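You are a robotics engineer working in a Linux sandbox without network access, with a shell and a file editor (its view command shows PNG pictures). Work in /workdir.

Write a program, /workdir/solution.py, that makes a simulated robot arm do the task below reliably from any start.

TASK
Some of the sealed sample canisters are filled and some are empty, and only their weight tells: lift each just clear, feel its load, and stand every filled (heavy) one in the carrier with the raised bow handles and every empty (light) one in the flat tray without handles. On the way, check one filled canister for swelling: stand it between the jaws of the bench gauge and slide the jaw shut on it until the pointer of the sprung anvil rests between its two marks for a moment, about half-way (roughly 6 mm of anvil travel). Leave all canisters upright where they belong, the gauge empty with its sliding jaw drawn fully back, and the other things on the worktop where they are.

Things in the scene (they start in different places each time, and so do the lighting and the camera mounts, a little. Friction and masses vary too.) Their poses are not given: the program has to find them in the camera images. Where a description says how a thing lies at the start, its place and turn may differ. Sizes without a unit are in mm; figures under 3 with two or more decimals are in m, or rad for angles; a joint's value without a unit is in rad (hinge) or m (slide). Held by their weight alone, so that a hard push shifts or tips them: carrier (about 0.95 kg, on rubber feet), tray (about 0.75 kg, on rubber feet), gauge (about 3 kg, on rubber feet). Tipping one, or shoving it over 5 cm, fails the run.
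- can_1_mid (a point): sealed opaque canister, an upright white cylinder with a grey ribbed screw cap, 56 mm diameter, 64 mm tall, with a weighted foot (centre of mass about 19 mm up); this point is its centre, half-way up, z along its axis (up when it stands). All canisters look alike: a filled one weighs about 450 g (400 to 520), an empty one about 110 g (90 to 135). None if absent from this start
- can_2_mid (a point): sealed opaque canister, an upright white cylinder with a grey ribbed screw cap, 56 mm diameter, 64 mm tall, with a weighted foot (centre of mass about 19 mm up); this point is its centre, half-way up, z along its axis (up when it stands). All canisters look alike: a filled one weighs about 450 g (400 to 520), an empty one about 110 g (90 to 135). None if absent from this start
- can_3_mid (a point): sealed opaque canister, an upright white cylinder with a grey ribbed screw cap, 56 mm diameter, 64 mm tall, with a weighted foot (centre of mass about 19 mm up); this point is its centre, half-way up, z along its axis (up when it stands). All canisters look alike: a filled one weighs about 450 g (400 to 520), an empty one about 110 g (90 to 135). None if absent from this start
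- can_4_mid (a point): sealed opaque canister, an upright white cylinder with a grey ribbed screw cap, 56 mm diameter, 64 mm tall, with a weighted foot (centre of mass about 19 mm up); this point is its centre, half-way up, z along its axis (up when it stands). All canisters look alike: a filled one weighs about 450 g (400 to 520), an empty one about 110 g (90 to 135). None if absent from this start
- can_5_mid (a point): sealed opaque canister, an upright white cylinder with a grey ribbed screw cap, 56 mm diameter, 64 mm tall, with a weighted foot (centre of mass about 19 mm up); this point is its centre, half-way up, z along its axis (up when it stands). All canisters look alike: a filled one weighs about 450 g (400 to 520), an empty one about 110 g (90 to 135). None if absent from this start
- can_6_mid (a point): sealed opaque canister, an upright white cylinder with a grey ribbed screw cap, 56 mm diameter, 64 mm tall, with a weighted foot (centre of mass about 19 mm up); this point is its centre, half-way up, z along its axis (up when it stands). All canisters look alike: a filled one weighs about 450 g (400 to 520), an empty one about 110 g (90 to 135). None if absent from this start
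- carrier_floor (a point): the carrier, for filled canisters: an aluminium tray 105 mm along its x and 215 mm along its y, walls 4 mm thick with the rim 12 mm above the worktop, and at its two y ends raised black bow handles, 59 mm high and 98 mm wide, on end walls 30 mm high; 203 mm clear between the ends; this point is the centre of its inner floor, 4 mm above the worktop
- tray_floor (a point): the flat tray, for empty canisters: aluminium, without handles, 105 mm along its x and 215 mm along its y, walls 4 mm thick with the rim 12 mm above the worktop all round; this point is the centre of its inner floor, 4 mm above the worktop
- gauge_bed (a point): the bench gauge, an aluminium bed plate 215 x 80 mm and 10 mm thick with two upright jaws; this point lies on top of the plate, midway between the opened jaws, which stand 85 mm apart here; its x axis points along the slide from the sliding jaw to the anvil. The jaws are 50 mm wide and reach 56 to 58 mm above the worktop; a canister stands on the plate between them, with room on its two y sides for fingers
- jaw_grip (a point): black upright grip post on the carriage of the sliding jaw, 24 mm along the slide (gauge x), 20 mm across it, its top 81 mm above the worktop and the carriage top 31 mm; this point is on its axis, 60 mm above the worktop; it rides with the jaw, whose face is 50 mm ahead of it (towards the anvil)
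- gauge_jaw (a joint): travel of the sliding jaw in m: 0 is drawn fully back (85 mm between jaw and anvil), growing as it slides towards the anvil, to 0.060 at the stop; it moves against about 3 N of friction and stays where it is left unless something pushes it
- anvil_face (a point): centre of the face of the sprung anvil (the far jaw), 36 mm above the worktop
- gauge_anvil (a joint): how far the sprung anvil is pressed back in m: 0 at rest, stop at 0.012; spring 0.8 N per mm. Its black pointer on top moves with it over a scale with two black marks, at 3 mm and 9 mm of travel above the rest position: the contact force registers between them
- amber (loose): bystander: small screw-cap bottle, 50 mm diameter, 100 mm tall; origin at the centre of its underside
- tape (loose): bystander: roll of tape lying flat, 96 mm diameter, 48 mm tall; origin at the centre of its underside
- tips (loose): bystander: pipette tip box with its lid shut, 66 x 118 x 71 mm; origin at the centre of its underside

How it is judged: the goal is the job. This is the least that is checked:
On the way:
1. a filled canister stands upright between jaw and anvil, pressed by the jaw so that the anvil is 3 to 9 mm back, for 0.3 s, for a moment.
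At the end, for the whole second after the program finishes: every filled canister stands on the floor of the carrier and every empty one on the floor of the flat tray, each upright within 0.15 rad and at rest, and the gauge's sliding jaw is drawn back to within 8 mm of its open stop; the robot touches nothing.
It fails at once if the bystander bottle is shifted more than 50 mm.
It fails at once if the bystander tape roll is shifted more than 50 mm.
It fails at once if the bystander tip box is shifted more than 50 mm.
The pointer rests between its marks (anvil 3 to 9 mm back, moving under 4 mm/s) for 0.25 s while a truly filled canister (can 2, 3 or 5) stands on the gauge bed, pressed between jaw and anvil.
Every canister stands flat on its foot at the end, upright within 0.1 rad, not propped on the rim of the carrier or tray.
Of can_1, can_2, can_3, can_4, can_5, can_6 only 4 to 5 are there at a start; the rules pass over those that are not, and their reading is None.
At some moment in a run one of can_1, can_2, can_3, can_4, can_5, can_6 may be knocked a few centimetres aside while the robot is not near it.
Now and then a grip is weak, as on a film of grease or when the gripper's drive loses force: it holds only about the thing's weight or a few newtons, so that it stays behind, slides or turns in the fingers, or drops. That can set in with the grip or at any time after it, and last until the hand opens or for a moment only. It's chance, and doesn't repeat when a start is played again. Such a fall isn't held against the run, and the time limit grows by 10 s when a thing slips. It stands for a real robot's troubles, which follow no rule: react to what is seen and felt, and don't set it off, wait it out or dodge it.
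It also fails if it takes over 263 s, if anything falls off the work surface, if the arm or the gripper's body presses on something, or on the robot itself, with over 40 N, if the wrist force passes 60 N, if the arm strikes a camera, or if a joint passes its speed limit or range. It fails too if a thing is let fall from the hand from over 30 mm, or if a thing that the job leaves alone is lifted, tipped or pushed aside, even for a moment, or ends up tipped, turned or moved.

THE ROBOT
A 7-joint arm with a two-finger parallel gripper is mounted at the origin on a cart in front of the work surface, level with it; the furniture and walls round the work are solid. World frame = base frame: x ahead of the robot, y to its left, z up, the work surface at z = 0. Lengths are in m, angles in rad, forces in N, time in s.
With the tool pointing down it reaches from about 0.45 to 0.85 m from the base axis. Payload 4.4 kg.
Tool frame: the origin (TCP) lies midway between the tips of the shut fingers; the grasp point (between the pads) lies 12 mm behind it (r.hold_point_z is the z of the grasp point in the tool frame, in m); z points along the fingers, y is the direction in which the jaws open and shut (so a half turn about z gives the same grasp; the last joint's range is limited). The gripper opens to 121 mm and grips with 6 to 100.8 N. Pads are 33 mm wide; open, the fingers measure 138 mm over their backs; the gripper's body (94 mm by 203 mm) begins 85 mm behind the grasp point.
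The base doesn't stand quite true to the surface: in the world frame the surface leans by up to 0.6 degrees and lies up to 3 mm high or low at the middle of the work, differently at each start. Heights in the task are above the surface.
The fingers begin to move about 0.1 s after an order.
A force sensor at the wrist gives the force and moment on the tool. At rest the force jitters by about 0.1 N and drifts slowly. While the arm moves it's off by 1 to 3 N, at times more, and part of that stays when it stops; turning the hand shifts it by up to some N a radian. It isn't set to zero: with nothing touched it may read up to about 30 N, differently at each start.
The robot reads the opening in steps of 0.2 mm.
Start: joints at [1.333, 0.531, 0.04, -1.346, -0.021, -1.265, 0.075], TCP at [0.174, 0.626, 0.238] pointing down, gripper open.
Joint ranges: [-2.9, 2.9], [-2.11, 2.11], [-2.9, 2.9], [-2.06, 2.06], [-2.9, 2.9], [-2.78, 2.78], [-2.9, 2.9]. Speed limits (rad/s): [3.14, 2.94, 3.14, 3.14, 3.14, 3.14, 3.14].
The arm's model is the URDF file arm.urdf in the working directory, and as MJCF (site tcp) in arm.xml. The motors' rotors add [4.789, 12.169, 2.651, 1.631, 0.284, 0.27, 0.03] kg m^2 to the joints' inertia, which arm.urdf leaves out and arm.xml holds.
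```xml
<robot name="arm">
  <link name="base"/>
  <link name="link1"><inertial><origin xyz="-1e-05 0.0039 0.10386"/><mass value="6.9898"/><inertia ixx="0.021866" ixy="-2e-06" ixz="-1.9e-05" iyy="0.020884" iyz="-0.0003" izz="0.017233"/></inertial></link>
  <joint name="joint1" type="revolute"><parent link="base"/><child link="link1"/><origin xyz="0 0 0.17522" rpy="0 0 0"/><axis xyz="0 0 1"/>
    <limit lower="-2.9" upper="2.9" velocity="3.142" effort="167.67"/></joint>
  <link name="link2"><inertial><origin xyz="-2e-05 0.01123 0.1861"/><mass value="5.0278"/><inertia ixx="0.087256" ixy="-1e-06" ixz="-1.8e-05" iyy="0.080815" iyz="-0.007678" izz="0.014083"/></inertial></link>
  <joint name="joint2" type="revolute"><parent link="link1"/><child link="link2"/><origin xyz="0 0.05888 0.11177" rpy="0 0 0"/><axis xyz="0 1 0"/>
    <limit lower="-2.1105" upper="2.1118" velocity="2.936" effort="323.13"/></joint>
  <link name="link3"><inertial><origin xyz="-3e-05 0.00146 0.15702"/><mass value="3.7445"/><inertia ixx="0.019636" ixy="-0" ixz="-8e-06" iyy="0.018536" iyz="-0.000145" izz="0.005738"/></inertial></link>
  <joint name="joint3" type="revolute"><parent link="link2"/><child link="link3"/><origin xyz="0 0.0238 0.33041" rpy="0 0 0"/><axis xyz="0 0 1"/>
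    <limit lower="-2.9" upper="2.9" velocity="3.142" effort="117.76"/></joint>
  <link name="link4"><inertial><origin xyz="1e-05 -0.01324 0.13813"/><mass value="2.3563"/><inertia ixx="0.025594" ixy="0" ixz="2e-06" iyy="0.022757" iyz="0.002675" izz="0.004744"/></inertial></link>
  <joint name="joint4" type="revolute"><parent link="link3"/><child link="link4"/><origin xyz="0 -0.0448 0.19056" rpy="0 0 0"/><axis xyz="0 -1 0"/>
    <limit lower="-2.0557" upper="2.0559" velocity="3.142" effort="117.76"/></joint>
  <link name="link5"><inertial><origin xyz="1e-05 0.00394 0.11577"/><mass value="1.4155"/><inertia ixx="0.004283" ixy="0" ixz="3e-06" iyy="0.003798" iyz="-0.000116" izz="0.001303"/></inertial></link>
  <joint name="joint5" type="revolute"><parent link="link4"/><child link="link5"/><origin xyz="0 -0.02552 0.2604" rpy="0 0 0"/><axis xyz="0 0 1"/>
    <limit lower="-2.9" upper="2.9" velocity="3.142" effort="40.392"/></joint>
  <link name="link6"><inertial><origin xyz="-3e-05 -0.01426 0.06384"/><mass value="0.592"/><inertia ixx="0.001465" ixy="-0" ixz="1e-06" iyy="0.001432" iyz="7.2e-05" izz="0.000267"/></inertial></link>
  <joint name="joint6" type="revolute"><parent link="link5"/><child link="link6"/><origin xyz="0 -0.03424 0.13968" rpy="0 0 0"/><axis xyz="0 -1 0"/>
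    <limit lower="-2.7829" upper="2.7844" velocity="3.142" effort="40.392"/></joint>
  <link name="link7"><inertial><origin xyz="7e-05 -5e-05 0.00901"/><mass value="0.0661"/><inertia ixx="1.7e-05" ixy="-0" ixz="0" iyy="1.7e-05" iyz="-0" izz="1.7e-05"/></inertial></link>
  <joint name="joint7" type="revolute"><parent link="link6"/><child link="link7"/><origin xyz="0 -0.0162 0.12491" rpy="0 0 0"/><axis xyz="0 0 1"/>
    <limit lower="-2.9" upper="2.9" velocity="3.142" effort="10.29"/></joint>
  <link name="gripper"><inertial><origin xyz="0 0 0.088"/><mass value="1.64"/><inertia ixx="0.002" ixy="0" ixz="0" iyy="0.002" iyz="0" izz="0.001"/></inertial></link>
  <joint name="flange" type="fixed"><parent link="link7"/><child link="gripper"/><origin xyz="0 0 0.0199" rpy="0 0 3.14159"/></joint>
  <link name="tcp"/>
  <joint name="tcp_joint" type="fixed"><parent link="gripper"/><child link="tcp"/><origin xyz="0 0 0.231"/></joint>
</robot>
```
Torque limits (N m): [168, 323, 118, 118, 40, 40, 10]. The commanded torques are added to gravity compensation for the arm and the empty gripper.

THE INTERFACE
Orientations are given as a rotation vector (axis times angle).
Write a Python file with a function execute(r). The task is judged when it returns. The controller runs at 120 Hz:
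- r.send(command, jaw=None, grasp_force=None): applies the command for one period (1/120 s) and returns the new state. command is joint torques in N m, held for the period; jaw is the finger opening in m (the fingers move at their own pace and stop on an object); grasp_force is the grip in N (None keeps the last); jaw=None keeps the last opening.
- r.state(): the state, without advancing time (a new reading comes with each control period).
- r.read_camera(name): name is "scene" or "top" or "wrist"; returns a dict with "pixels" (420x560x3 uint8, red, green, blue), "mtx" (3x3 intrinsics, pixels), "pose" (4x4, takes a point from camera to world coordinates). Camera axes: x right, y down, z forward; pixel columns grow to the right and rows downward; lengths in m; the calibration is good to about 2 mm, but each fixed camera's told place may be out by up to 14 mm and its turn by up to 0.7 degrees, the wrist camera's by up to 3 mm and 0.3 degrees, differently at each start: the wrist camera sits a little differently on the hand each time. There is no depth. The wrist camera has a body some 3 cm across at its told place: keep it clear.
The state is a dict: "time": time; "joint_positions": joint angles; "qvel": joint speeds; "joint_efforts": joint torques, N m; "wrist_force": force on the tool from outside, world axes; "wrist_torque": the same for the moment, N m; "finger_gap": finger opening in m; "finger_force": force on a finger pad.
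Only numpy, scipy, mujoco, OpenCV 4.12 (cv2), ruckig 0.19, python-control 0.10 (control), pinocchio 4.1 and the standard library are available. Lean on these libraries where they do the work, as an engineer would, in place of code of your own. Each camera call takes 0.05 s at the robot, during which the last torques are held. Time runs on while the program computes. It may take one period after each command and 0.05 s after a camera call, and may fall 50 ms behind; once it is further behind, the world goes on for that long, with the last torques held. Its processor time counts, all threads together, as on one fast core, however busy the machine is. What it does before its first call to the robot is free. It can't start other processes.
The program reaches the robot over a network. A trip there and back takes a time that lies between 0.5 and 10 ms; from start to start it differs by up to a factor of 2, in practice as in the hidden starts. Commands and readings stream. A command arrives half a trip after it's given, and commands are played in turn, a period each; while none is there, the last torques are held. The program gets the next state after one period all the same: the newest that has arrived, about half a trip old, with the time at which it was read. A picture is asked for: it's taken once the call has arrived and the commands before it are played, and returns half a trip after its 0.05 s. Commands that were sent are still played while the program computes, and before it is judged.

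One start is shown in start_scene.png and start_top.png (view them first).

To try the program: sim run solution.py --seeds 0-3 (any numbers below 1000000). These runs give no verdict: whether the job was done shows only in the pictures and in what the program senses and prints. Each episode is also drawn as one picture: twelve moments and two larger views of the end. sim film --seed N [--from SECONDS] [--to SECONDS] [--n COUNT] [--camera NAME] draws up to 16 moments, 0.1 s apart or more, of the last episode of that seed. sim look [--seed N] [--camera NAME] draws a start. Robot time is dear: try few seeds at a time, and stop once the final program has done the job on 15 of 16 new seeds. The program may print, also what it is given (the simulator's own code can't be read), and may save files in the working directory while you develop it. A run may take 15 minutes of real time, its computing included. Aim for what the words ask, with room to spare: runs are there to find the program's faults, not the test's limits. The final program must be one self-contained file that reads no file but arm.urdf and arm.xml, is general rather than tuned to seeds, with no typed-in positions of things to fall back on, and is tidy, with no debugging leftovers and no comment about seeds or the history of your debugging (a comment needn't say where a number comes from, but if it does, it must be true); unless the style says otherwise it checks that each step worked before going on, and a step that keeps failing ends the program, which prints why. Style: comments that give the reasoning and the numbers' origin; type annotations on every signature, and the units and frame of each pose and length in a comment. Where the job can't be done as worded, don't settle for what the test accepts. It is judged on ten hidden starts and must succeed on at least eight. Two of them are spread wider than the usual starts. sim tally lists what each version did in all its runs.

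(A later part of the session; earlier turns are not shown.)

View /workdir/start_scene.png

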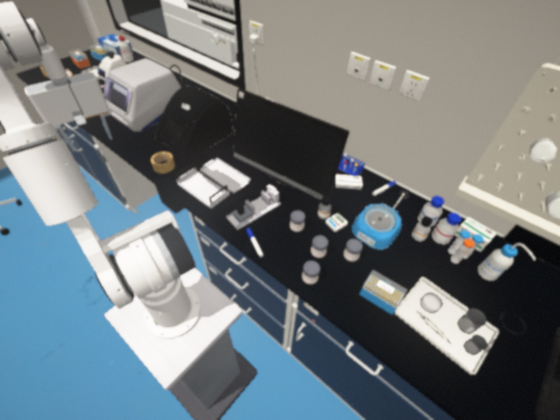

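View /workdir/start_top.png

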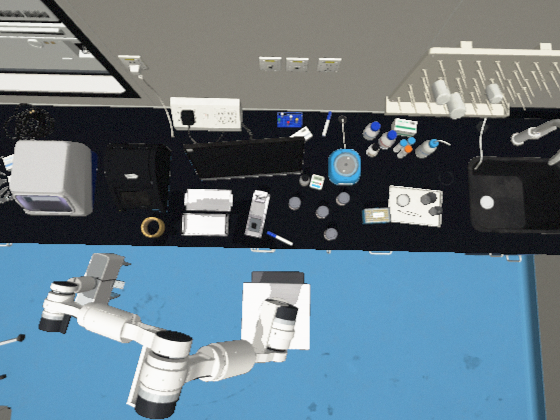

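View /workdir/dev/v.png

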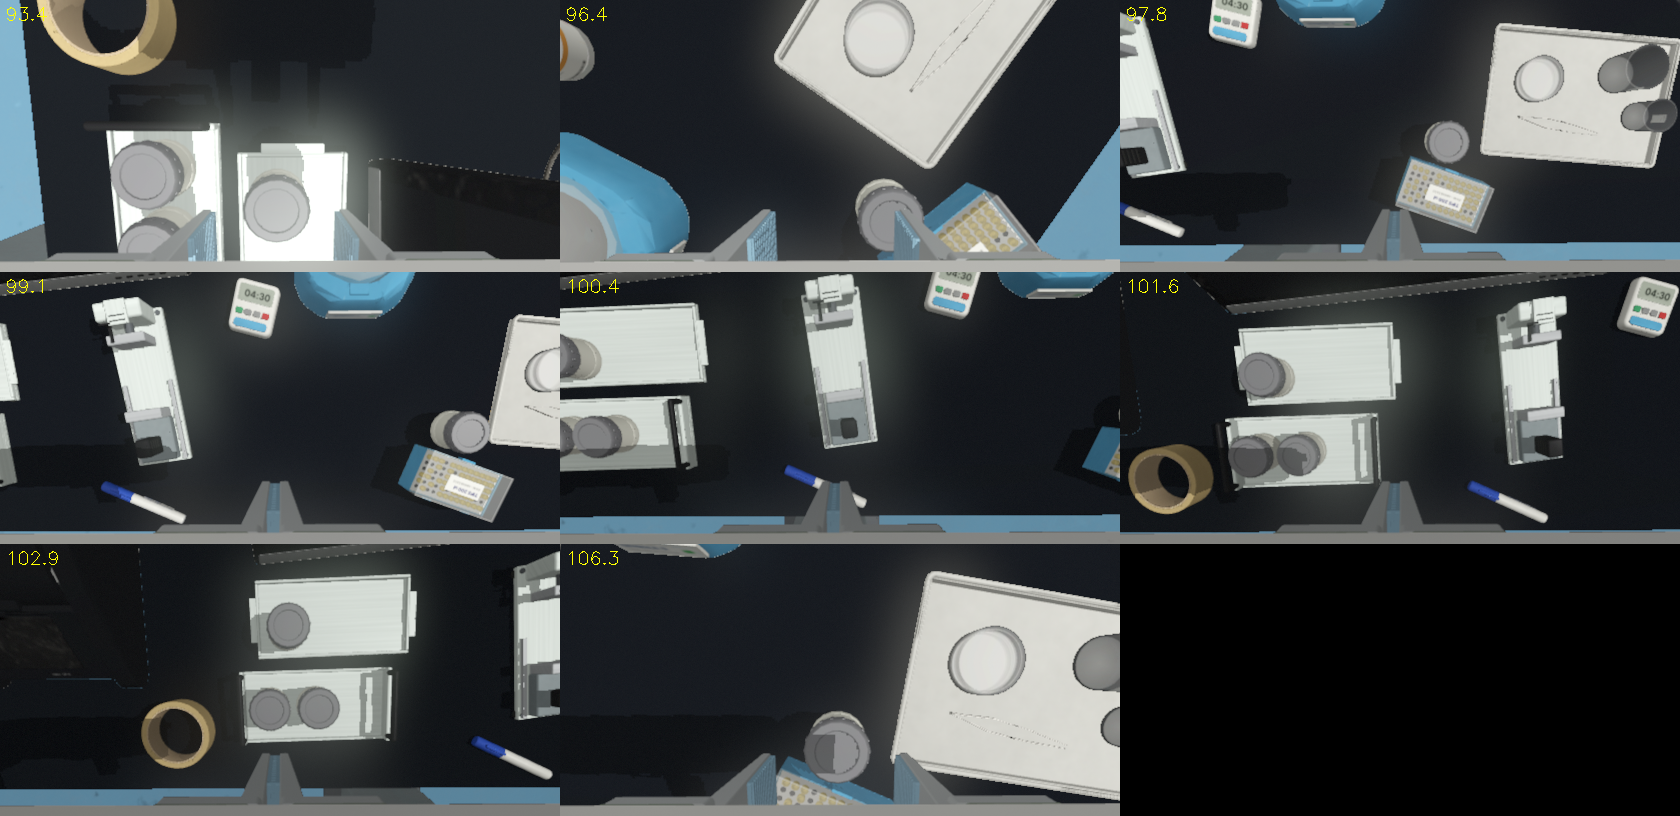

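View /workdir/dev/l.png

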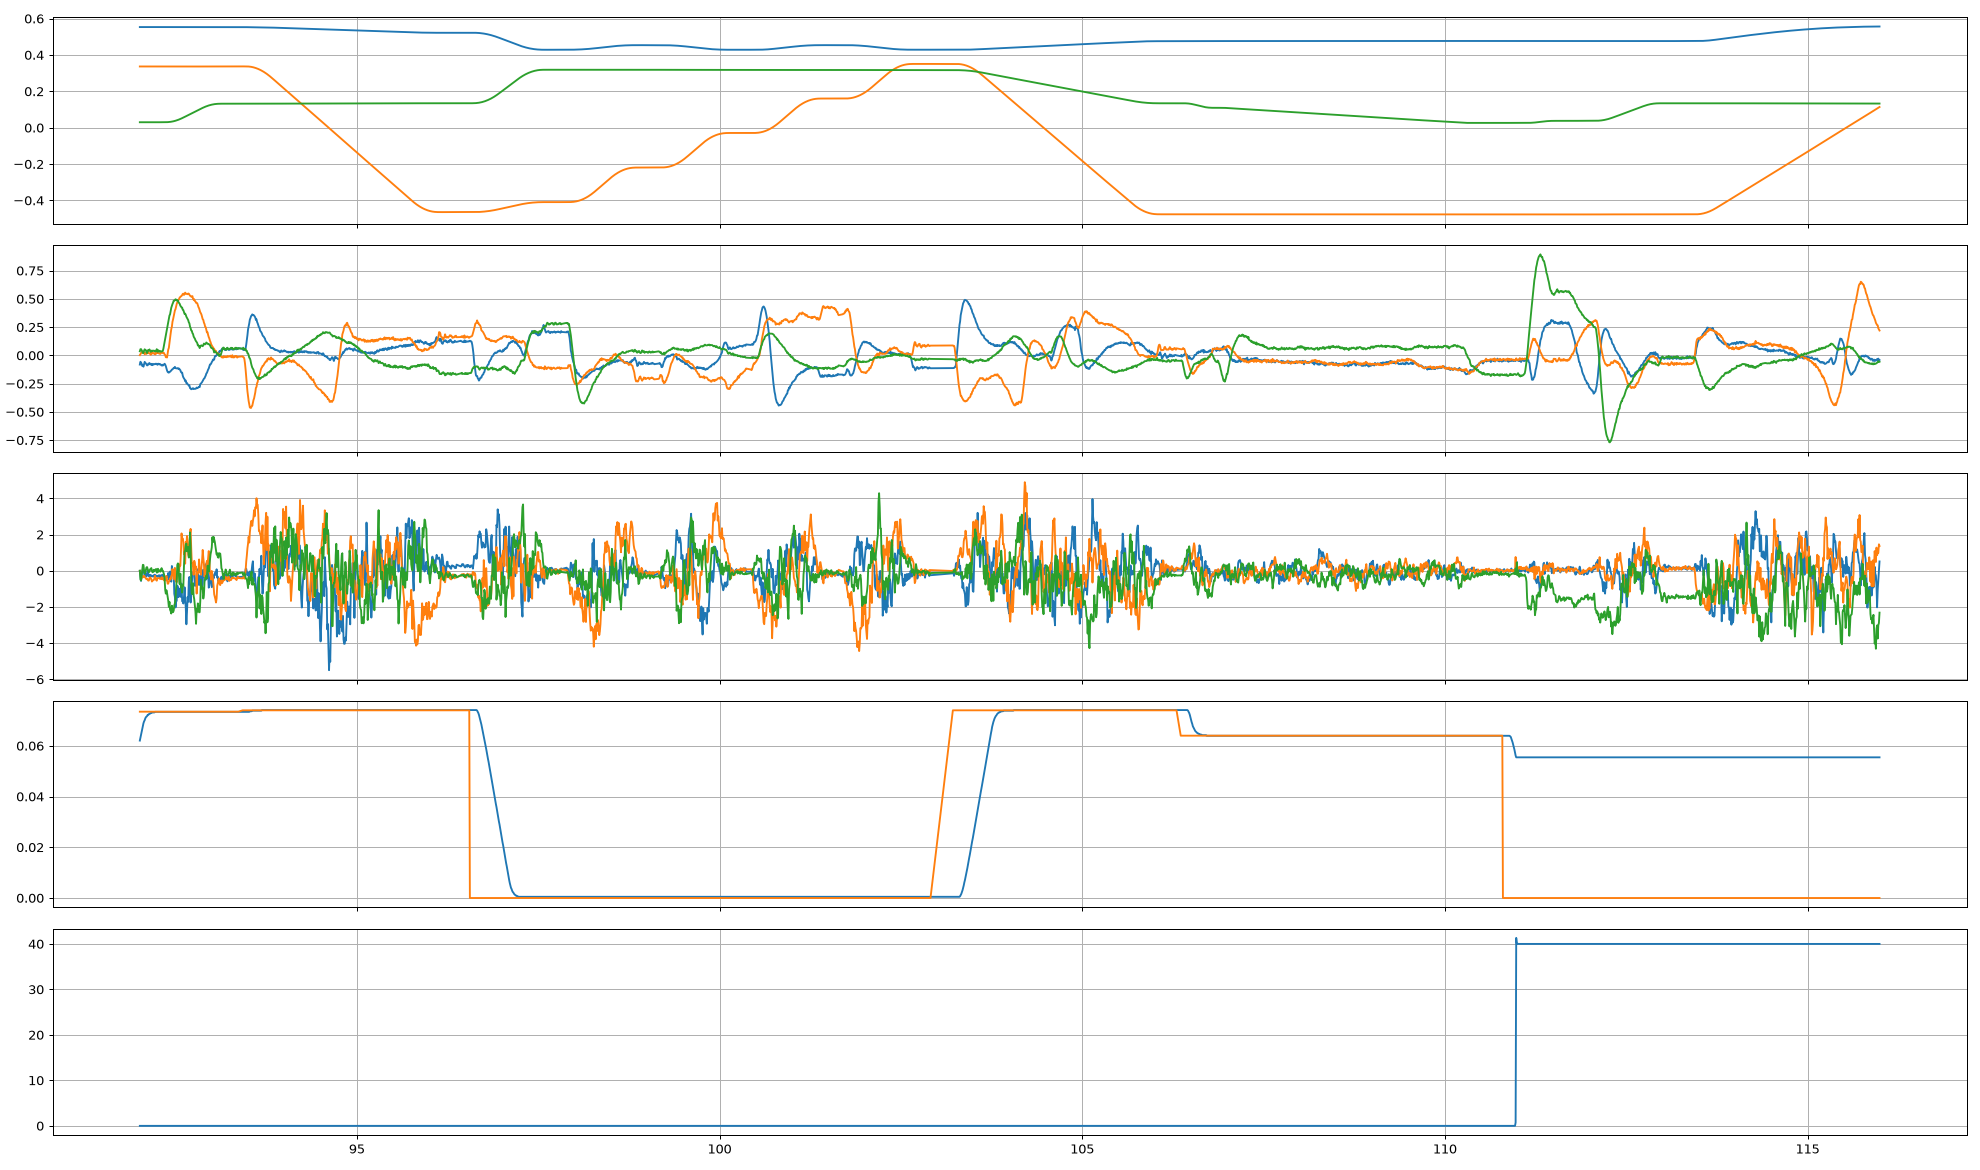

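```bash
cd /workdir && cat dev/a_head.py dev/b_arm.py
```

```bash
cd /workdir && cat dev/c_vis.py
```

```bash
cd /workdir && cat dev/d_vis.py
```

```text
"""Sort sealed canisters by weight and check one filled canister in the bench gauge.

The wrist camera surveys the worktop, and the straight edges of the carrier, the tray and the gauge
calibrate the camera's mount and the lean of the surface. Each canister is then looked at, gripped,
weighed, carried, set down by touch and looked at again. Whatever is not where it should be, after a
knock or a slip, goes through the same cycle once more.

Units are m, rad, N and s throughout. Frames:
  base     the robot's own (the task's world frame).
  bench    the base frame tilted and raised so that z = 0 is the worktop. Every position is in this
           frame unless its comment names another.
  fixture  on the worktop under the centre of a tray or of the gauge's plate, x along its length.
  tool     origin at the TCP, z along the fingers, y along the jaws' travel, camera on the +x side.
A hand pose is the array [x, y, z, yaw, pitch]: the TCP in the bench frame, the heading of the tool's
x axis, and a turn about the jaws' axis that swings the fingertips towards that heading (0 is down).
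"""

from __future__ import annotations

from dataclasses import dataclass, replace
from functools import cached_property
from typing import Any, Callable, Optional, Sequence

import cv2
import mujoco
import numpy as np
import ruckig
from scipy.interpolate import CubicSpline
from scipy.optimize import least_squares
from scipy.spatial.transform import Rotation

Array = np.ndarray


class StepFailed(Exception):
    """A step did not have the effect it should have had."""


# ------------------------------------------------------------------------------------------------
# Arm
# ------------------------------------------------------------------------------------------------

DT = 1 / 120  # s, control period
# Joint friction read off this arm's torque-against-speed curves, taken a little low.
COULOMB = np.array([2.1, 3.1, 1.6, 1.3, 0.40, 0.48, 0.11])  # N m
VISCOUS = np.array([2.8, 3.2, 1.6, 0.9, 0.30, 0.32, 0.19])  # N m s/rad
# Loop frequencies in rad/s, low enough to stay damped with a period and a 10 ms trip of delay.
BANDWIDTH = np.array([18.0, 18.0, 18.0, 18.0, 20.0, 20.0, 24.0])
INTEGRAL_LIMIT = np.array([12.0, 14.0, 10.0, 10.0, 5.0, 5.0, 1.5])  # N m, for pushes of about 15 N
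JOINT_SPEED = np.array([1.0, 1.0, 1.0, 1.0, 1.2, 1.2, 1.7])  # rad/s, at most 55 % of the limits
# rad, preferred joint 3. Swinging the elbow out this way shortens the least reach at worktop level
# from 0.49 m to about 0.41 m (from the arm's model), which the nearer tray needs.
ELBOW = -0.8
BUMP = 22.0  # N, a change of wrist force that motion and turning don't explain, well below 40 N


def hand_pose(xy: Sequence[float], z: float, yaw: float, pitch: float = 0.0) -> Array:
    """A hand pose from a place xy and a height z (m, bench frame) and two angles (rad)."""
    return np.array([xy[0], xy[1], z, yaw, pitch])


def heading(yaw: float) -> Array:
    """The horizontal unit vector at angle yaw (rad) from the bench's x axis."""
    return np.array([np.cos(yaw), np.sin(yaw)])


def tool_rotation(yaw: float, pitch: float) -> Array:
    """The tool's axes, as columns, in the bench frame."""
    c, s, cp, sp = np.cos(yaw), np.sin(yaw), np.cos(pitch), np.sin(pitch)
    return np.array([[c * cp, s, c * sp], [s * cp, -c, s * sp], [sp, 0.0, -cp]])


class Arm:
    """Torque control of the arm along hand paths, and the gripper and force sensor."""

    def __init__(self, robot: Any) -> None:
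        self.robot = robot
        self.model = mujoco.MjModel.from_xml_path("arm.xml")
        self.data = mujoco.MjData(self.model)
        self.state: dict[str, Any] = robot.state()
        self.bench = np.eye(4)  # takes bench coordinates to base coordinates
        self.q = np.array(self.state["joint_positions"])  # rad, reference
        self.qd = np.zeros(7)  # rad/s, reference
        self.integral = np.zeros(7)  # N m
        self.load = 0.0  # N, weight in the hand
        self.jaw = float(self.state["finger_gap"])  # m, ordered opening
        self.squeeze = 40.0  # N, ordered grip: eight times the heaviest canister's weight
        self.force = np.array(self.state["wrist_force"])  # N, base axes, smoothed over some 25 ms
        self.zero = self.force.copy()  # N, roughly what the sensor reads with nothing touched
        # While the hand holds something that runs in a guide: the guide's direction, and the wrist
        # force (N) from before the grip, both in base axes.
        self.guide: Optional[tuple[Array, Array]] = None
        position, rotation, _ = self.kinematics(self.q)
        self.pose = hand_pose(position, position[2], np.arctan2(rotation[1, 0], rotation[0, 0]))

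    @property
    def gap(self) -> float:
        """The measured finger opening in m."""
        return float(self.state["finger_gap"])

    def kinematics(self, q: Array) -> tuple[Array, Array, Array]:
        """TCP position (m), rotation and 6 x 7 Jacobian in the base frame at joint angles q."""
        self.data.qpos[:] = q
        mujoco.mj_kinematics(self.model, self.data)
        mujoco.mj_comPos(self.model, self.data)
        jacobian = np.zeros((6, 7))
        mujoco.mj_jacSite(self.model, self.data, jacobian[:3], jacobian[3:], 0)
        return self.data.site_xpos[0].copy(), self.data.site_xmat[0].reshape(3, 3).copy(), jacobian

    def solve(self, pose: Array, guess: Optional[Array] = None) -> Optional[Array]:
        """Joint angles for a hand pose, or None if there are none inside the joint ranges.

        The spare freedom minimises a fixed cost (elbow near ELBOW, joints away from their limits),
        so that a pose always gets the same posture.
        """
        position = self.bench[:3, :3] @ pose[:3] + self.bench[:3, 3]
        rotation = self.bench[:3, :3] @ tool_rotation(pose[3], pose[4])
        limit = np.abs(self.model.jnt_range).min(axis=1)
        bearing = np.arctan2(pose[1], pose[0])
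        usual = [bearing + 0.6, 0.7, ELBOW, -1.8, 0.7, -0.9, bearing - pose[3] - 0.6]
        q = np.array(usual if guess is None else guess)
        for _ in range(40):
            now, turned, jacobian = self.kinematics(q)
            error = np.r_[position - now, cv2.Rodrigues(rotation @ turned.T)[0].ravel()]
            u, singular, vt = np.linalg.svd(jacobian)
            step = vt[:6].T @ (u.T @ error / singular)
            barrier = np.exp(np.minimum(np.abs(q + step) - limit, 0.0) / 0.06)
            slope, curve = np.sign(q) * barrier / 0.06, barrier / 0.06**2
            slope[2] += 2 * (q[2] + step[2] - ELBOW)
            curve[2] += 2
            step -= 0.6 * vt[6] * (slope @ vt[6]) / (curve @ vt[6] ** 2 + 0.05)
            size = np.abs(step).max()
            q += step * min(1.0, 0.3 / max(size, 1e-9))
            if size < 2e-4:
                return q if np.all(np.abs(q) < limit - 0.02) else None
        return None

    def _send(self, torque: Array) -> None:
        """Play one period of torque (N m), plus what carries the load in the hand."""
        upwards = self.kinematics(self.state["joint_positions"])[2][2]
        self.state = self.robot.send(torque + self.load * upwards, jaw=self.jaw, grasp_force=self.squeeze)
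        self.force += 0.3 * (self.state["wrist_force"] - self.force)

    def _track(self, q: Array, qd: Array, qdd: Array) -> None:
        """One period of computed-torque PID. The reading is a period old, so it is compared with
        the previous reference."""
        model, data = self.model, self.data
        data.qpos[:], data.qvel[:] = self.state["joint_positions"], 0.0
        mujoco.mj_forward(model, data)
        gravity = data.qfrc_bias.copy()
        data.qvel[:] = qd
        mujoco.mj_forward(model, data)
        inertia = np.zeros((7, 7))
        mujoco.mj_fullM(model, data, inertia)
        spring = inertia @ (BANDWIDTH**2 * (self.q - self.state["joint_positions"]))
        damper = inertia @ (1.5 * BANDWIDTH * (self.qd - self.state["qvel"]))
        if self.guide is not None:
            # Against a rigid guide the integrator would turn a fraction of a millimetre into tens of
            # newtons, so the force felt across the guide is fed back to unwind it, at 6 per second.
            direction, untouched = self.guide
            felt = self.force - untouched
            self.integral += 6.0 * DT * (felt - (felt @ direction) * direction) @ self.kinematics(q)[2][:3]
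        self.integral = np.clip(self.integral + 3.5 * DT * spring, -INTEGRAL_LIMIT, INTEGRAL_LIMIT)
        friction = COULOMB * np.tanh(qd / 0.01) + VISCOUS * qd
        self.q, self.qd = q, qd
        self._send(inertia @ qdd + data.qfrc_bias - gravity + friction + spring + damper + self.integral)

    def hold(self, seconds: float) -> Array:
        """Stand still, and return the mean wrist force (N, base axes) over the later half."""
        forces = []
        for _ in range(max(2, round(seconds / DT))):
            self._track(self.q, np.zeros(7), np.zeros(7))
            forces.append(self.state["wrist_force"])
        return np.mean(forces[len(forces) // 2:], axis=0)

    def rest(self) -> None:
        """Leave a torque inside the joints' friction band, so that the arm stands while it is held
        through a camera call or a computation."""
        self._send(self.integral - np.clip(self.integral, -0.6 * COULOMB, 0.6 * COULOMB))

    def set_load(self, weight: float) -> None:
        """Feed a weight (N) forward from now on, taking it over from the integrator."""
        self.integral -= (weight - self.load) * self.kinematics(self.q)[2][2]
        self.load = weight

    def measured_tcp(self) -> Array:
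        """Where the TCP is (m, bench) according to the joint readings."""
        return self.bench[:3, :3].T @ (self.kinematics(self.state["joint_positions"])[0] - self.bench[:3, 3])

    def fingers(self, opening: float) -> float:
        """Order an opening (m), wait until the fingers stand, and return the measured opening."""
        self.jaw = opening
        self.hold(0.2)  # they only begin to move after 0.1 s
        for _ in range(30):
            before = self.gap
            self.hold(0.07)
            if abs(self.gap - before) < 0.0003:
                break
        return self.gap

    def _plan(self, poses: Sequence[Array], speed: float) -> tuple[CubicSpline, CubicSpline]:
        """Hand poses and joint angles along a smooth path through poses, both as functions of the
        time (s) that the path takes at full speed."""
        nodes = np.vstack([self.pose, *poses])
        # A radian counts as 0.25 m, which spaces the knots 25 mm or 0.1 rad apart.
        chords = np.linalg.norm(np.diff(nodes, axis=0) * [1, 1, 1, 0.25, 0.25], axis=1) + 1e-6
        along = np.r_[0.0, np.cumsum(chords)]
        knots = CubicSpline(along, nodes, bc_type="natural")(
            np.linspace(0.0, along[-1], 3 + int(along[-1] / 0.025)))
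        joints = [self.q]
        for knot in knots:
            joints.append(self.solve(knot, joints[-1]))
            if joints[-1] is None:
                raise StepFailed(f"the hand pose {np.round(knot, 3)} is out of reach")
        # The arm may start in another posture than the preferred one: blend the difference out.
        path = np.array(joints[1:]) + np.outer(np.linspace(1, 0, len(knots)), self.q - joints[1])
        step = max(np.linalg.norm(np.diff(knots[:, :3], axis=0), axis=1).max() / speed,
                   (np.abs(np.diff(path, axis=0)) / JOINT_SPEED).max(), 1e-3)
        times = step * np.arange(len(knots))
        return CubicSpline(times, knots), CubicSpline(times, path)

    def move(self, *poses: Array, speed: float = 0.35, until: Optional[Callable[[], bool]] = None) -> bool:
        """Move through hand poses at up to speed (m/s). Brake and return True once until() holds.
        An unexpected bump backs the hand off along its path and fails the step."""
        self.rest()
        hand, joints = self._plan(poses, speed)
        start_force = self.force.copy()

        def bumped() -> bool:
            """Coming off something changes the force too, but towards the sensor's zero."""
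            return bool(np.linalg.norm(self.force - start_force) > BUMP
                        and np.linalg.norm(self.force - self.zero) > np.linalg.norm(start_force - self.zero))

        ramp = 0.1 + 0.7 * speed  # s to full speed: about 1 m/s^2 in travel, less when creeping
        reached, cause = self._follow(joints, 0.0, joints.x[-1], ramp, ([until] if until else []) + [bumped])
        if cause is bumped:
            reached, _ = self._follow(joints, reached, max(0.0, reached - 0.015 / speed), ramp, [])
        self.pose = hand(reached)
        if cause is bumped:
            raise StepFailed(f"the hand bumped into something near {np.round(self.pose[:3], 3)}")
        return cause is not None

    def _follow(self, joints: CubicSpline, start: float, end: float, ramp: float,
                guards: Sequence[Callable[[], bool]]) -> tuple[float, Optional[Callable[[], bool]]]:
        """Run the path parameter from start to end with limited jerk. Returns where it stopped and
        the guard that stopped it, if one did."""
        generator, goal, now = ruckig.Ruckig(1, DT), ruckig.InputParameter(1), ruckig.OutputParameter(1)
        goal.current_position, goal.target_position = [start], [end]
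        goal.max_velocity, goal.max_acceleration, goal.max_jerk = [1.0], [1 / ramp], [10 / ramp]
        cause, result = None, ruckig.Result.Working
        while result == ruckig.Result.Working:
            result = generator.update(goal, now)
            s, sd, sdd = now.new_position[0], now.new_velocity[0], now.new_acceleration[0]
            self._track(joints(s), joints(s, 1) * sd, joints(s, 2) * sd**2 + joints(s, 1) * sdd)
            now.pass_to_input(goal)
            if cause is None:
                cause = next((guard for guard in guards if guard()), None)
                if cause is not None:
                    goal.control_interface = ruckig.ControlInterface.Velocity
                    goal.max_acceleration, goal.max_jerk = [3 / ramp], [100 / ramp]
        return now.new_position[0], cause

    def to_height(self, z: float, speed: float = 0.2, until: Optional[Callable[[], bool]] = None) -> bool:
        """Move the TCP straight up or down to z (m, bench frame), as move does."""
        return self.move(hand_pose(self.pose, z, *self.pose[3:]), speed=speed, until=until)

    def pushed(self, direction: Sequence[float], newtons: float) -> Callable[[], bool]:
        """A guard that holds once the wrist force has grown by newtons along direction (base axes)."""
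        start = self.force.copy()
        return lambda: bool((self.force - start) @ direction > newtons)

    def picture(self) -> dict[str, Array]:
        """A wrist picture, taken once the arm has settled."""
        self.hold(0.2)
        self.rest()
        return self.robot.read_camera("wrist")
```

```text
# ------------------------------------------------------------------------------------------------
# Seeing
# ------------------------------------------------------------------------------------------------

CAN_RADIUS, CAN_HEIGHT = 0.028, 0.064  # m
CAP_RING = 0.0182  # m, radius of the fine dark ring on a cap, measured in wrist pictures
TRAY_SIZE = (0.215, 0.105, 0.012)  # m, length, width and rim height of carrier and tray
PLATE_SIZE = (0.215, 0.080, 0.010)  # m, the same for the gauge's plate
TRAY_FLOOR = 0.004  # m above the worktop
# The map of the worktop within the arm's reach: lowest x and y, and the cell size, in m.
MAP_ORIGIN, MAP_CELL, MAP_SHAPE = np.array([0.28, -0.72]), 0.002, (230, 660)


def grid(origin: Sequence[float], cell: float, shape: Sequence[int], z: float) -> Array:
    """Points (m) of a level grid at height z; rows run along x and columns along y."""
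    x, y = np.meshgrid(*(origin[i] + cell * np.arange(shape[i]) for i in range(2)), indexing="ij")
    return np.dstack([x, y, np.full_like(x, z)])


def turned(offsets: Any, yaw: float) -> Array:
    """Horizontal offsets (m, xy in the last axis) turned by yaw (rad)."""
    return np.asarray(offsets) @ np.array([heading(yaw), heading(yaw + np.pi / 2)])


def rigid(shift: Sequence[float], turn: Sequence[float]) -> Array:
    """A 4 x 4 transform from a shift (m) and a rotation vector (rad)."""
    transform = np.eye(4)
    transform[:3, :3], transform[:3, 3] = Rotation.from_rotvec(turn).as_matrix(), shift
    return transform


@dataclass
class Calibration:
    """What is not told exactly: the wrist camera's mount, and the height and lean of the worktop."""

    mount: Array  # 4 x 4, true camera frame to told camera frame
    bench: Array  # 4 x 4, bench frame to base frame


@dataclass
class Fixture:
    """The pose of a tray or of the gauge."""

    centre: Array  # m, bench xy
    yaw: float  # rad, heading of its length; the gauge's points from the jaw to the anvil
    size: tuple[float, float, float]  # m
    handles: bool = False

    def to_bench(self, points: Array) -> Array:
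        """Points (m, xy or xyz) from the fixture frame to the bench frame."""
        points = np.array(points, dtype=float)
        points[..., :2] = self.centre + turned(points[..., :2], self.yaw)
        return points

    def to_local(self, xy: Array) -> Array:
        """Places (m) from the bench frame to the fixture frame."""
        return turned(xy - self.centre, -self.yaw)

    def covers(self, xy: Array, margin: float = 0.0) -> Array:
        """Whether places (m, bench) lie over the fixture grown by margin (m)."""
        return np.all(np.abs(self.to_local(xy)) < np.array(self.size[:2]) / 2 + margin, axis=-1)


class View:
    """One wrist picture, addressed by points in the bench frame."""

    def __init__(self, picture: dict[str, Array], gap: float, calibration: Calibration) -> None:
        """gap is the finger opening (m) at the time of the picture."""
        self.picture, self.calibration = picture, calibration
        self.colour = picture["pixels"].astype(np.float32)
        self.grey = self.colour.mean(axis=2)
        # The exposure varies, so levels are judged against the black worktop: a tenth of a view or more.
        self.black = float(np.percentile(self.grey[:258:4, ::4], 10))
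        # The hand hides part of the picture. Its outline, in pixels, is read off wrist pictures: the
        # body below row 258, and a wedge for each finger, from its tip at row 210 to its root.
        self.clear = np.zeros(self.grey.shape, np.float32)
        self.clear[2:258, 2:-2] = 1.0
        for side in (-1, 1):
            tip, root = 1600 * gap / 2, 2900 * gap / 2  # pixels from the middle
            outline = [(tip - 12, 205), (tip + 26, 205), (root + 42, 260), (tip - 12, 260)]
            cv2.fillPoly(self.clear, [np.int32([(279 + side * u, v) for u, v in outline])], 0.0)

    @cached_property
    def bright(self) -> Array:
        """1 where a sweep's view, over a third of which is worktop, shows something else. A cap in
        shadow is about twice as bright as the worktop, and glare adds up to a third of what is near."""
        value = cv2.blur(self.colour.max(axis=2), (3, 3))
        worktop = np.percentile(value[:258:4, ::4], 35)
        glare = 0.33 * np.maximum(cv2.GaussianBlur(value, (0, 0), 12) - worktop, 0.0)
        return (value > 1.4 * worktop + 10 + glare).astype(np.float32)

    @cached_property
    def edges(self) -> Array:
        """The picture's edge field."""
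        return edge_field(self.grey, self.clear)

    def pose(self, calibration: Optional[Calibration] = None) -> Array:
        """4 x 4, camera frame to bench frame."""
        calibration = calibration or self.calibration
        return np.linalg.inv(calibration.bench) @ self.picture["pose"] @ calibration.mount

    def project(self, points: Array, calibration: Optional[Calibration] = None) -> Array:
        """Pixels (column, row) of points (m, bench)."""
        pose = self.pose(calibration)
        rays = (points - pose[:3, 3]) @ (pose[:3, :3] @ self.picture["mtx"].T)
        return rays[..., :2] / rays[..., 2:]

    def sample(self, image: Array, points: Array) -> Array:
        """Values of one of this view's images at a 2-D array of points (m, bench); 0 outside it."""
        return read(image, self.project(points))


def read(image: Array, pixels: Array) -> Array:
    """Interpolated values of image at a 2-D array of pixels (column, row); 0 outside it."""
    return cv2.remap(image, pixels.astype(np.float32), None, cv2.INTER_LINEAR)


def peak(profiles: Array) -> Array:
    """The fractional index of the maximum of each row, from a parabola through three samples."""
    best = profiles[:, 1:-1].argmax(axis=1) + 1
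    a, b, c = (profiles[np.arange(len(profiles)), best + k] for k in (-1, 0, 1))
    return best + np.clip(0.5 * (a - c) / np.minimum(a - 2 * b + c, -1e-6), -1, 1)


def tally_bright(views: Sequence[View], z: float, ignore: Sequence[Array] = ()) -> Array:
    """Two maps at height z (m): how many of the views show each cell bright, and how many see it.
    ignore holds convex things, each as points (m, bench), that count as hiding what is behind them."""
    points = grid(MAP_ORIGIN, MAP_CELL, MAP_SHAPE, z)
    bright, seen = np.zeros(MAP_SHAPE, np.float32), np.zeros(MAP_SHAPE, np.float32)
    for view in views:
        pixels = view.project(points)
        mask = view.clear.copy()
        for thing in ignore:
            cv2.fillConvexPoly(mask, cv2.convexHull(np.int32(np.round(view.project(thing)))), 0.0)
        clear = read(mask, pixels)
        bright += clear * read(view.bright, pixels)
        seen += clear
    return np.array([bright, seen])


def bright_share(tally: Array) -> Array:
    """For each map cell, the share of the views seeing it that show it bright."""
    return tally[0] / np.maximum(tally[1], 1e-3)


def find_plates(views: Sequence[View]) -> list[Fixture]:
    """Rough poses of the two trays and the gauge: bright rectangles of the right size with dark
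    worktop around them. The gauge's yaw may be out by a half turn."""
    cell = 2 * MAP_CELL
    bright = cv2.blur(bright_share(tally_bright(views, 0.01)), (3, 3))[::2, ::2] ** 2
    around = grid((-35 * cell, -35 * cell), cell, (71, 71), 0.0)[..., :2]
    places = grid(MAP_ORIGIN, cell, bright.shape, 0.0)[..., :2]
    yaws = np.radians(np.arange(-45, 135, 3))
    found: list[Fixture] = []
    for size, count in ((TRAY_SIZE, 2), (PLATE_SIZE, 1)):
        scores = []
        for yaw in yaws:
            shape = Fixture(np.zeros(2), yaw, size)
            inside = shape.covers(around)
            inner, outer = inside & ~shape.covers(around, -0.012), shape.covers(around, 0.012) & ~inside
            kernel = 0.5 * inside / inside.sum() + 0.5 * inner / inner.sum() - outer / outer.sum()
            scores.append(cv2.filter2D(bright, -1, kernel, borderType=cv2.BORDER_REPLICATE))
        scores = np.array(scores)
        for _ in range(count):
            for other in found:
                scores[:, other.covers(places, 0.03)] = 0.0
            turn, row, column = np.unravel_index(scores.argmax(), scores.shape)
            if scores[turn, row, column] < 0.45:  # a perfect match scores 1
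                raise StepFailed("the two trays and the gauge are not all to be seen")
            found.append(Fixture(places[row, column], float(yaws[turn]), size))
    return found


def outline_points(view: View, fixture: Fixture) -> tuple[Array, Array]:
    """Points (m, fixture frame) on the edges that show against the worktop, and their outward normals.
    A wall's top edge is the outline, or its lower edge where the camera faces it from outside."""
    length, width, height = fixture.size
    camera, camera_z = fixture.to_local(view.pose()[:2, 3]), view.pose()[2, 3]
    points, normals = [], []
    for side in (-1, 1):
        # The gauge's anvil block overhangs the last part of its sides and its far end.
        for x in np.linspace(-0.095, 0.07 if fixture.size == PLATE_SIZE else 0.095, 16):
            points.append((x, side * width / 2, 0.002 if side * camera[1] > width / 2 else height))
            normals.append((0, side, 0))
        slant = (side * camera[0] - length / 2) / camera_z  # positive from outside
        top, across = height, np.linspace(-0.034, 0.034, 12)
        if fixture.handles:
            # The bar, 25 mm above the end wall, hides that wall's edge unless seen at a slant.
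            top, across = 0.030, across if slant > 0.1 or slant < -0.27 else []
        elif fixture.size == TRAY_SIZE:
            across = [-0.048, -0.044, -0.040, 0.040, 0.044, 0.048]  # beside the tab in the middle
        elif side > 0:
            across = []
        for y in across:
            points.append((side * length / 2, y, 0.002 if slant > 0 else top))
            normals.append((side, 0, 0))
    return np.array(points), np.array(normals, dtype=float)


def measure_outline(view: View, fixture: Fixture, reach: float) -> tuple[Array, Array, Array]:
    """Search reach pixels to each side of the expected outline for the step from dark to bright.
    Returns the outline points (m, fixture frame), the pixels found and the normals in the picture."""
    points, normals = outline_points(view, fixture)
    pixels = view.project(fixture.to_bench(points))
    tangents = view.project(fixture.to_bench(points + 0.001 * np.cross(normals, [0, 0, 1]))) - pixels
    outwards = view.project(fixture.to_bench(points + 0.001 * normals)) - pixels
    across = tangents[:, ::-1] * [1, -1] / np.linalg.norm(tangents, axis=1, keepdims=True)
    across *= np.sign(np.sum(across * outwards, axis=1, keepdims=True))
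    offsets = np.arange(-reach - 1, reach + 1.1, 0.5)
    lines = pixels[:, None] + offsets[:, None] * across[:, None]
    profiles = read(view.grey, lines)
    # A ratio finds the step from the worktop rather than a shadow's border; a difference centres it.
    ratio = (profiles[:, :-4] + 10) / (profiles[:, 4:] + 10)
    near = np.abs(np.arange(ratio.shape[1]) - ratio.argmax(axis=1)[:, None]) <= 3
    found = offsets[2] + 0.5 * peak((profiles[:, :-4] - profiles[:, 4:]) * near)
    good = (ratio.max(axis=1) > 1.7) & (read(view.clear, lines).min(axis=1) > 0.99)
    return points[good], (pixels + found[:, None] * across)[good], across[good]


def fit_fixtures(views: Sequence[View], fixtures: Sequence[Fixture], calibrate: bool) -> float:
    """Fit the fixtures' poses, in place, to their outlines in the views, and return the median misfit
    in pixels. calibrate also fits the views' calibration, which needs different places and headings."""
    calibration = views[0].calibration
    # Spreads, half the stated tolerances: mount shift (m), mount turn, worktop height (m), its lean.
    spread = np.array([0.0015] * 3 + [0.003] * 3 + [0.0015] + [0.005] * 2)
    middle = rigid([0.5, 0.0, 0.0], [0, 0, 0])  # the lean is taken about the middle of the work

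    def unpack(x: Array) -> tuple[Calibration, list[Fixture]]:
        errors = x[:9] * spread
        bench = middle @ rigid([0, 0, errors[6]], [*errors[7:], 0]) @ np.linalg.inv(middle)
        return (Calibration(rigid(errors[:3], errors[3:6]), bench) if calibrate else calibration,
                [replace(old, centre=pose[:2], yaw=pose[2]) for pose, old in zip(x[9:].reshape(-1, 3), fixtures)])

    def misfit(x: Array, edges: list[list[tuple[Array, Array, Array]]]) -> Array:
        trial, placed = unpack(x)
        parts = [0.7 * x[:9]]  # one spread weighs as much as 0.7 pixel
        for view, outlines in zip(views, edges):
            points = np.vstack([fixture.to_bench(edge[0]) for fixture, edge in zip(placed, outlines)])
            pixels, normals = (np.vstack([edge[k] for edge in outlines]) for k in (1, 2))
            parts.append(np.sum((view.project(points, trial) - pixels) * normals, axis=1))
        return np.concatenate(parts)

    x = np.r_[np.zeros(9), np.ravel([[*fixture.centre, fixture.yaw] for fixture in fixtures])]
    for reach in (8.0, 3.0):
        edges = [[measure_outline(view, fixture, reach) for fixture in fixtures] for view in views]
        fit = least_squares(misfit, x, args=(edges,), loss="soft_l1", f_scale=0.5, x_scale="jac", max_nfev=12)
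        x = fit.x
        fitted, placed = unpack(x)
        calibration.mount, calibration.bench = fitted.mount, fitted.bench
        for fixture, new in zip(fixtures, placed):
            fixture.centre, fixture.yaw = new.centre, float(new.yaw)
    return float(np.median(np.abs(fit.fun)))
```

```text


# Along the gauge's x axis from the centre of its plate, in m. The anvil's face is measured in
# calibrated wrist pictures; the rest follows from the gauge's stated dimensions.
ANVIL_X = 0.0575
POST_OPEN_X = ANVIL_X - 0.085 - 0.050  # the grip post, with the jaw drawn fully back


def patch(x: tuple[float, float], y: tuple[float, float], z: float) -> Array:
    """Points about 1 mm apart that fill a level rectangle (limits and height in m)."""
    return grid((x[0], y[0]), 0.001, [round((high - low) / 0.001) + 1 for low, high in (x, y)], z)


def median_grey(views: Sequence[View], points: Array) -> float:
    """The median grey level at a 2-D array of points (m, bench) in the views that see them."""
    values = np.concatenate([view.sample(view.grey, points)[view.sample(view.clear, points) > 0.99]
                             for view in views])
    return float(np.median(values)) if len(values) else np.nan


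def nearest_view(views: Sequence[View], fixture: Fixture) -> View:
    """The view taken most nearly above a fixture."""
    return min(views, key=lambda view: np.linalg.norm(view.pose()[:2, 3] - fixture.centre))


def handle_darkness(views: Sequence[View], tray: Fixture) -> float:
    """From about 0 for the flat tray to near 1 for the carrier. Seen from beyond a tray's end, the
    place of a handle's bar (55 mm up) lies in front of the bright floor."""
    bars = []
    for view in views:
        for side in (-1, 1):
            if side * tray.to_local(view.pose()[:2, 3])[0] > 0.2:
                across = tray.to_bench(patch((0.093, 0.108), (-0.02, 0.02), 0.055) * [side, 1, 1])
                if view.sample(view.clear, across).min() > 0.99:
                    bars.append(np.median(view.sample(view.grey, across), axis=1).min())
    floor = median_grey(views, tray.to_bench(patch((-0.05, 0.05), (-0.03, 0.03), TRAY_FLOOR)))
    return 1.0 - float(np.median(bars)) / floor if bars else np.nan


def find_post(view: View, gauge: Fixture) -> tuple[float, float]:
    """The jaw's travel (m) at which the black grip post best matches the picture, and the mean grey
    level there as a share of the plate's. Matching both its top and its foot takes out the slant."""
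    travels = np.arange(-0.006, 0.064, 0.0005)
    # The post's cross-section (m, about its axis) on the carriage, 31 mm up, and at its top, 81 mm up.
    post = np.vstack([patch((-0.012, 0.012), (-0.007, 0.007), z).reshape(-1, 3) for z in (0.031, 0.081)])
    points = gauge.to_bench(post + (POST_OPEN_X + travels)[:, None, None] * [1, 0, 0])
    plate = median_grey([view], gauge.to_bench(patch((-0.1, 0.05), (-0.03, 0.03), PLATE_SIZE[2])))
    grey = np.where(view.sample(view.clear, points) > 0.99, view.sample(view.grey, points), plate)
    levels = np.clip(grey / plate, 0.3, 0.7).mean(axis=1)
    return float(travels[levels < levels.min() + 0.002].mean()), float(levels.min())


def fit_cap(view: View, xy: Array, z: float) -> Optional[Array]:
    """The centre (m, bench xy) of an upright canister's cap near xy with its top at height z, from
    the fine ring on the cap. None if there is no such ring."""
    rays = heading(np.linspace(0, 2 * np.pi, 180, endpoint=False)).T
    spokes = rays[1::3]  # each the mean of three rays, because in shadow the ring is barely above the noise
    design = np.c_[spokes, np.ones(len(spokes))]
    for reach in (0.005, 0.003):
        radii = CAP_RING + np.arange(-reach - 0.002, reach + 0.0021, 0.0005)
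        points = np.insert(xy + radii[None, :, None] * rays[:, None], 2, z, axis=2)
        grey = np.log(view.sample(view.grey, points).reshape(len(spokes), 3, -1).mean(axis=1) + 10)
        # Darker than both sides 2 mm away: a line scores, a shadow's border does not.
        line = np.minimum(grey[:, :-8], grey[:, 8:]) - grey[:, 4:-4]
        found = -reach + 0.0005 * peak(line)
        seen = view.sample(view.clear, points[1::3]).min(axis=1) > 0.99
        good = seen & (line.max(axis=1) > 0.007)
        if good.sum() < 20:
            return None
        weights = good.astype(float)
        for _ in range(8):
            shift = np.linalg.lstsq(design * weights[:, None], found * weights, rcond=None)[0]
            weights = good / (1 + ((design @ shift - found) / 0.001) ** 2)
        xy = xy + shift[:2]
    on_ring = np.sum(good & (np.abs(design @ shift - found) < 0.0008))
    if on_ring < max(26, 0.62 * seen.sum()) or abs(shift[2]) > 0.0007:
        return None
    # A cap is an even grey, halved at most by a shadow, which the round, black-capped bottle is not.
    flat = xy + np.linspace(0, 0.024, 9)[None, :, None] * spokes[seen, None]
    dark, light = np.percentile(view.sample(view.grey, np.insert(flat, 2, z, axis=2)), [5, 95])
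    return xy if dark > max(0.38 * light, 1.5 * view.black) else None


def edge_field(grey: Array, clear: Array) -> Array:
    """Per pixel, twice the angle of the edge's normal (from the row axis towards the column axis) as
    a vector of length 0 to 1. Doubling makes dark-on-bright and bright-on-dark edges alike."""
    level = cv2.GaussianBlur(np.log(grey + 20), (0, 0), 0.8)
    down, right = cv2.Sobel(level, -1, 0, 1, scale=1 / 8), cv2.Sobel(level, -1, 1, 0, scale=1 / 8)
    scale = (cv2.erode(clear, np.ones((5, 5))) > 0.99) / (down**2 + right**2 + 0.03**2)
    return np.dstack([(down**2 - right**2) * scale, 2 * down * right * scale])


def find_caps(view: View, floor: Callable[[Array], float]) -> list[Array]:
    """Places (m, bench xy) of the upright canisters in a view: round outlines of the right size with
    the cap's ring inside. floor gives the height (m) of what a canister stands on at a place."""
    cell, z, camera = 0.0015, CAN_HEIGHT + 0.002, view.pose()[:3, 3]
    half = 0.85 * (camera[2] - z)  # the lens sees about 40 degrees to each side
    low = np.maximum(camera[:2] - half, MAP_ORIGIN)
    high = np.minimum(camera[:2] + half, MAP_ORIGIN + MAP_CELL * np.array(MAP_SHAPE))
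    points = grid(low, cell, np.int32((high - low) / cell), z)
    field = edge_field(view.sample(view.grey, points), view.sample(view.clear, points))
    angles = np.linspace(0, 2 * np.pi, 120, endpoint=False)
    circle = np.zeros((41, 41, 2), np.float32)
    np.add.at(circle, tuple(np.int32(np.round(CAN_RADIUS / cell * heading(angles))) + 20),
              heading(2 * angles).T / len(angles))
    score = sum(cv2.filter2D(field[..., k], -1, circle[..., k], borderType=cv2.BORDER_CONSTANT) for k in (0, 1))
    caps: list[Array] = []
    for xy in points[(score > 0.3) & (score == cv2.dilate(score, np.ones((5, 5))))][:, :2]:
        top = floor(xy) + CAN_HEIGHT
        xy = fit_cap(view, camera[:2] + (xy - camera[:2]) * (camera[2] - top) / (camera[2] - z), top)
        if xy is not None and all(np.linalg.norm(xy - other) > CAN_RADIUS for other in caps):
            caps.append(xy)
    return caps


def score_lying(view: View, centres: Array, axis: float) -> Array:
    """How much each of centres (m, bench xyz) looks like a canister on its side with its cap towards
    the heading axis (rad): up to 0.7 for its outline and 0.3 for the step from white body to grey
    cap. NaN where the view does not show it whole."""
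    along = np.r_[heading(axis), 0.0]
    towards = view.pose()[:3, 3] - centres
    ahead = towards @ along
    up = towards - ahead[:, None] * along
    up /= np.linalg.norm(up, axis=1, keepdims=True)
    side = np.cross(along, up)

    def surface(length: Array, angle: Array) -> Array:
        """Points on the mantle, length (m) along the axis and angle (rad) round from the camera."""
        return (centres[:, None] + length[..., None] * along
                + CAN_RADIUS * (np.cos(angle)[..., None] * up[:, None] + np.sin(angle)[..., None] * side[:, None]))

    # The outline: both sides, and of each end the near half of its rim, or the far half if it faces the camera.
    run, arc, half = np.linspace(-0.027, 0.027, 8), np.linspace(-1.0, 1.0, 8), CAN_HEIGHT / 2
    lines = [surface(run, np.full(8, sign * np.pi / 2)) for sign in (-1, 1)]
    lines += [surface(np.full(8, sign * half), arc + np.pi * (sign * ahead > half)[:, None]) for sign in (-1, 1)]
    pixels = view.project(np.stack(lines, axis=1))
    tangents = np.gradient(pixels, axis=2).reshape(len(centres), -1, 2)
    pixels = pixels.reshape(tangents.shape)
    doubled = -2 * np.arctan2(tangents[..., 1], tangents[..., 0])
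    field = read(view.edges, pixels)
    outline = np.mean(field[..., 0] * np.cos(doubled) + field[..., 1] * np.sin(doubled), axis=1)
    # The cap takes up the last 20 mm, and is darker than the body by a quarter or more.
    body, cap = (view.sample(view.grey, surface(np.full(8, half - back), 0.8 * arc)) + 10 for back in (0.026, 0.012))
    step = np.clip(np.median(np.log(body / cap), axis=1) / 0.25, 0.0, 1.0)
    return np.where(read(view.clear, pixels).mean(axis=1) > 0.9, 0.7 * outline + 0.3 * step, np.nan)


def find_lying(views: Sequence[View], centres: Array, axes: Array) -> tuple[float, Array, float]:
    """The score, centre (m, bench xy) and axis heading (rad) of the best match for a canister on its
    side, among all pairs of centres (m, bench xyz) and axes (rad) and then finely round the best."""
    for _ in range(2):
        scores = np.array([[score_lying(view, centres, axis) for axis in axes] for view in views])
        mean = np.nansum(scores, axis=0) / np.maximum(np.sum(~np.isnan(scores), axis=0), 1)
        turn, place = np.unravel_index(mean.argmax(), mean.shape)
        best = float(mean.max()), centres[place, :2], float(axes[turn])
        centres = centres[place] + patch((-0.004, 0.004), (-0.004, 0.004), 0.0).reshape(-1, 3)
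        axes = axes[turn] + np.radians(np.arange(-10, 11, 2))
    return best


def read_pointer(view: View, gauge: Fixture) -> Optional[float]:
    """The anvil's travel (m), from where the pointer stands relative to the marks at 3 and 9 mm.
    None if they cannot be made out. Their places on the gauge are measured in wrist pictures."""
    def darkness(y: tuple[float, float], z: float) -> Array:
        """A profile along the gauge's x from 76 to 96 mm, every 0.25 mm, of a strip at height z (m)."""
        strip = gauge.to_bench(grid((0.076, y[0]), 0.00025, (81, round((y[1] - y[0]) / 0.00025)), z))
        grey = cv2.GaussianBlur(view.sample(view.grey, strip), (0, 0), 2.0).mean(axis=1)
        return (1 - grey / np.percentile(grey, 80)) * view.sample(view.clear, strip).min()

    scale = darkness((0.0, 0.006), 0.070)
    marks = np.minimum(scale[16:45], scale[40:69])  # a pair 6 mm apart, the first at 80 to 87 mm
    # Both arms of the pointer's crossbar, to either side of its stem.
    pointer = np.minimum(darkness((0.0105, 0.0125), 0.072), darkness((0.0205, 0.022), 0.072))
    if marks.max() < 0.12 or pointer.max() < 0.4:
        return None
    bar = np.flatnonzero(pointer > 0.8 * pointer.max()).mean()
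    return float(0.003 + 0.00025 * (bar - 16 - peak(marks[None])[0]))
```

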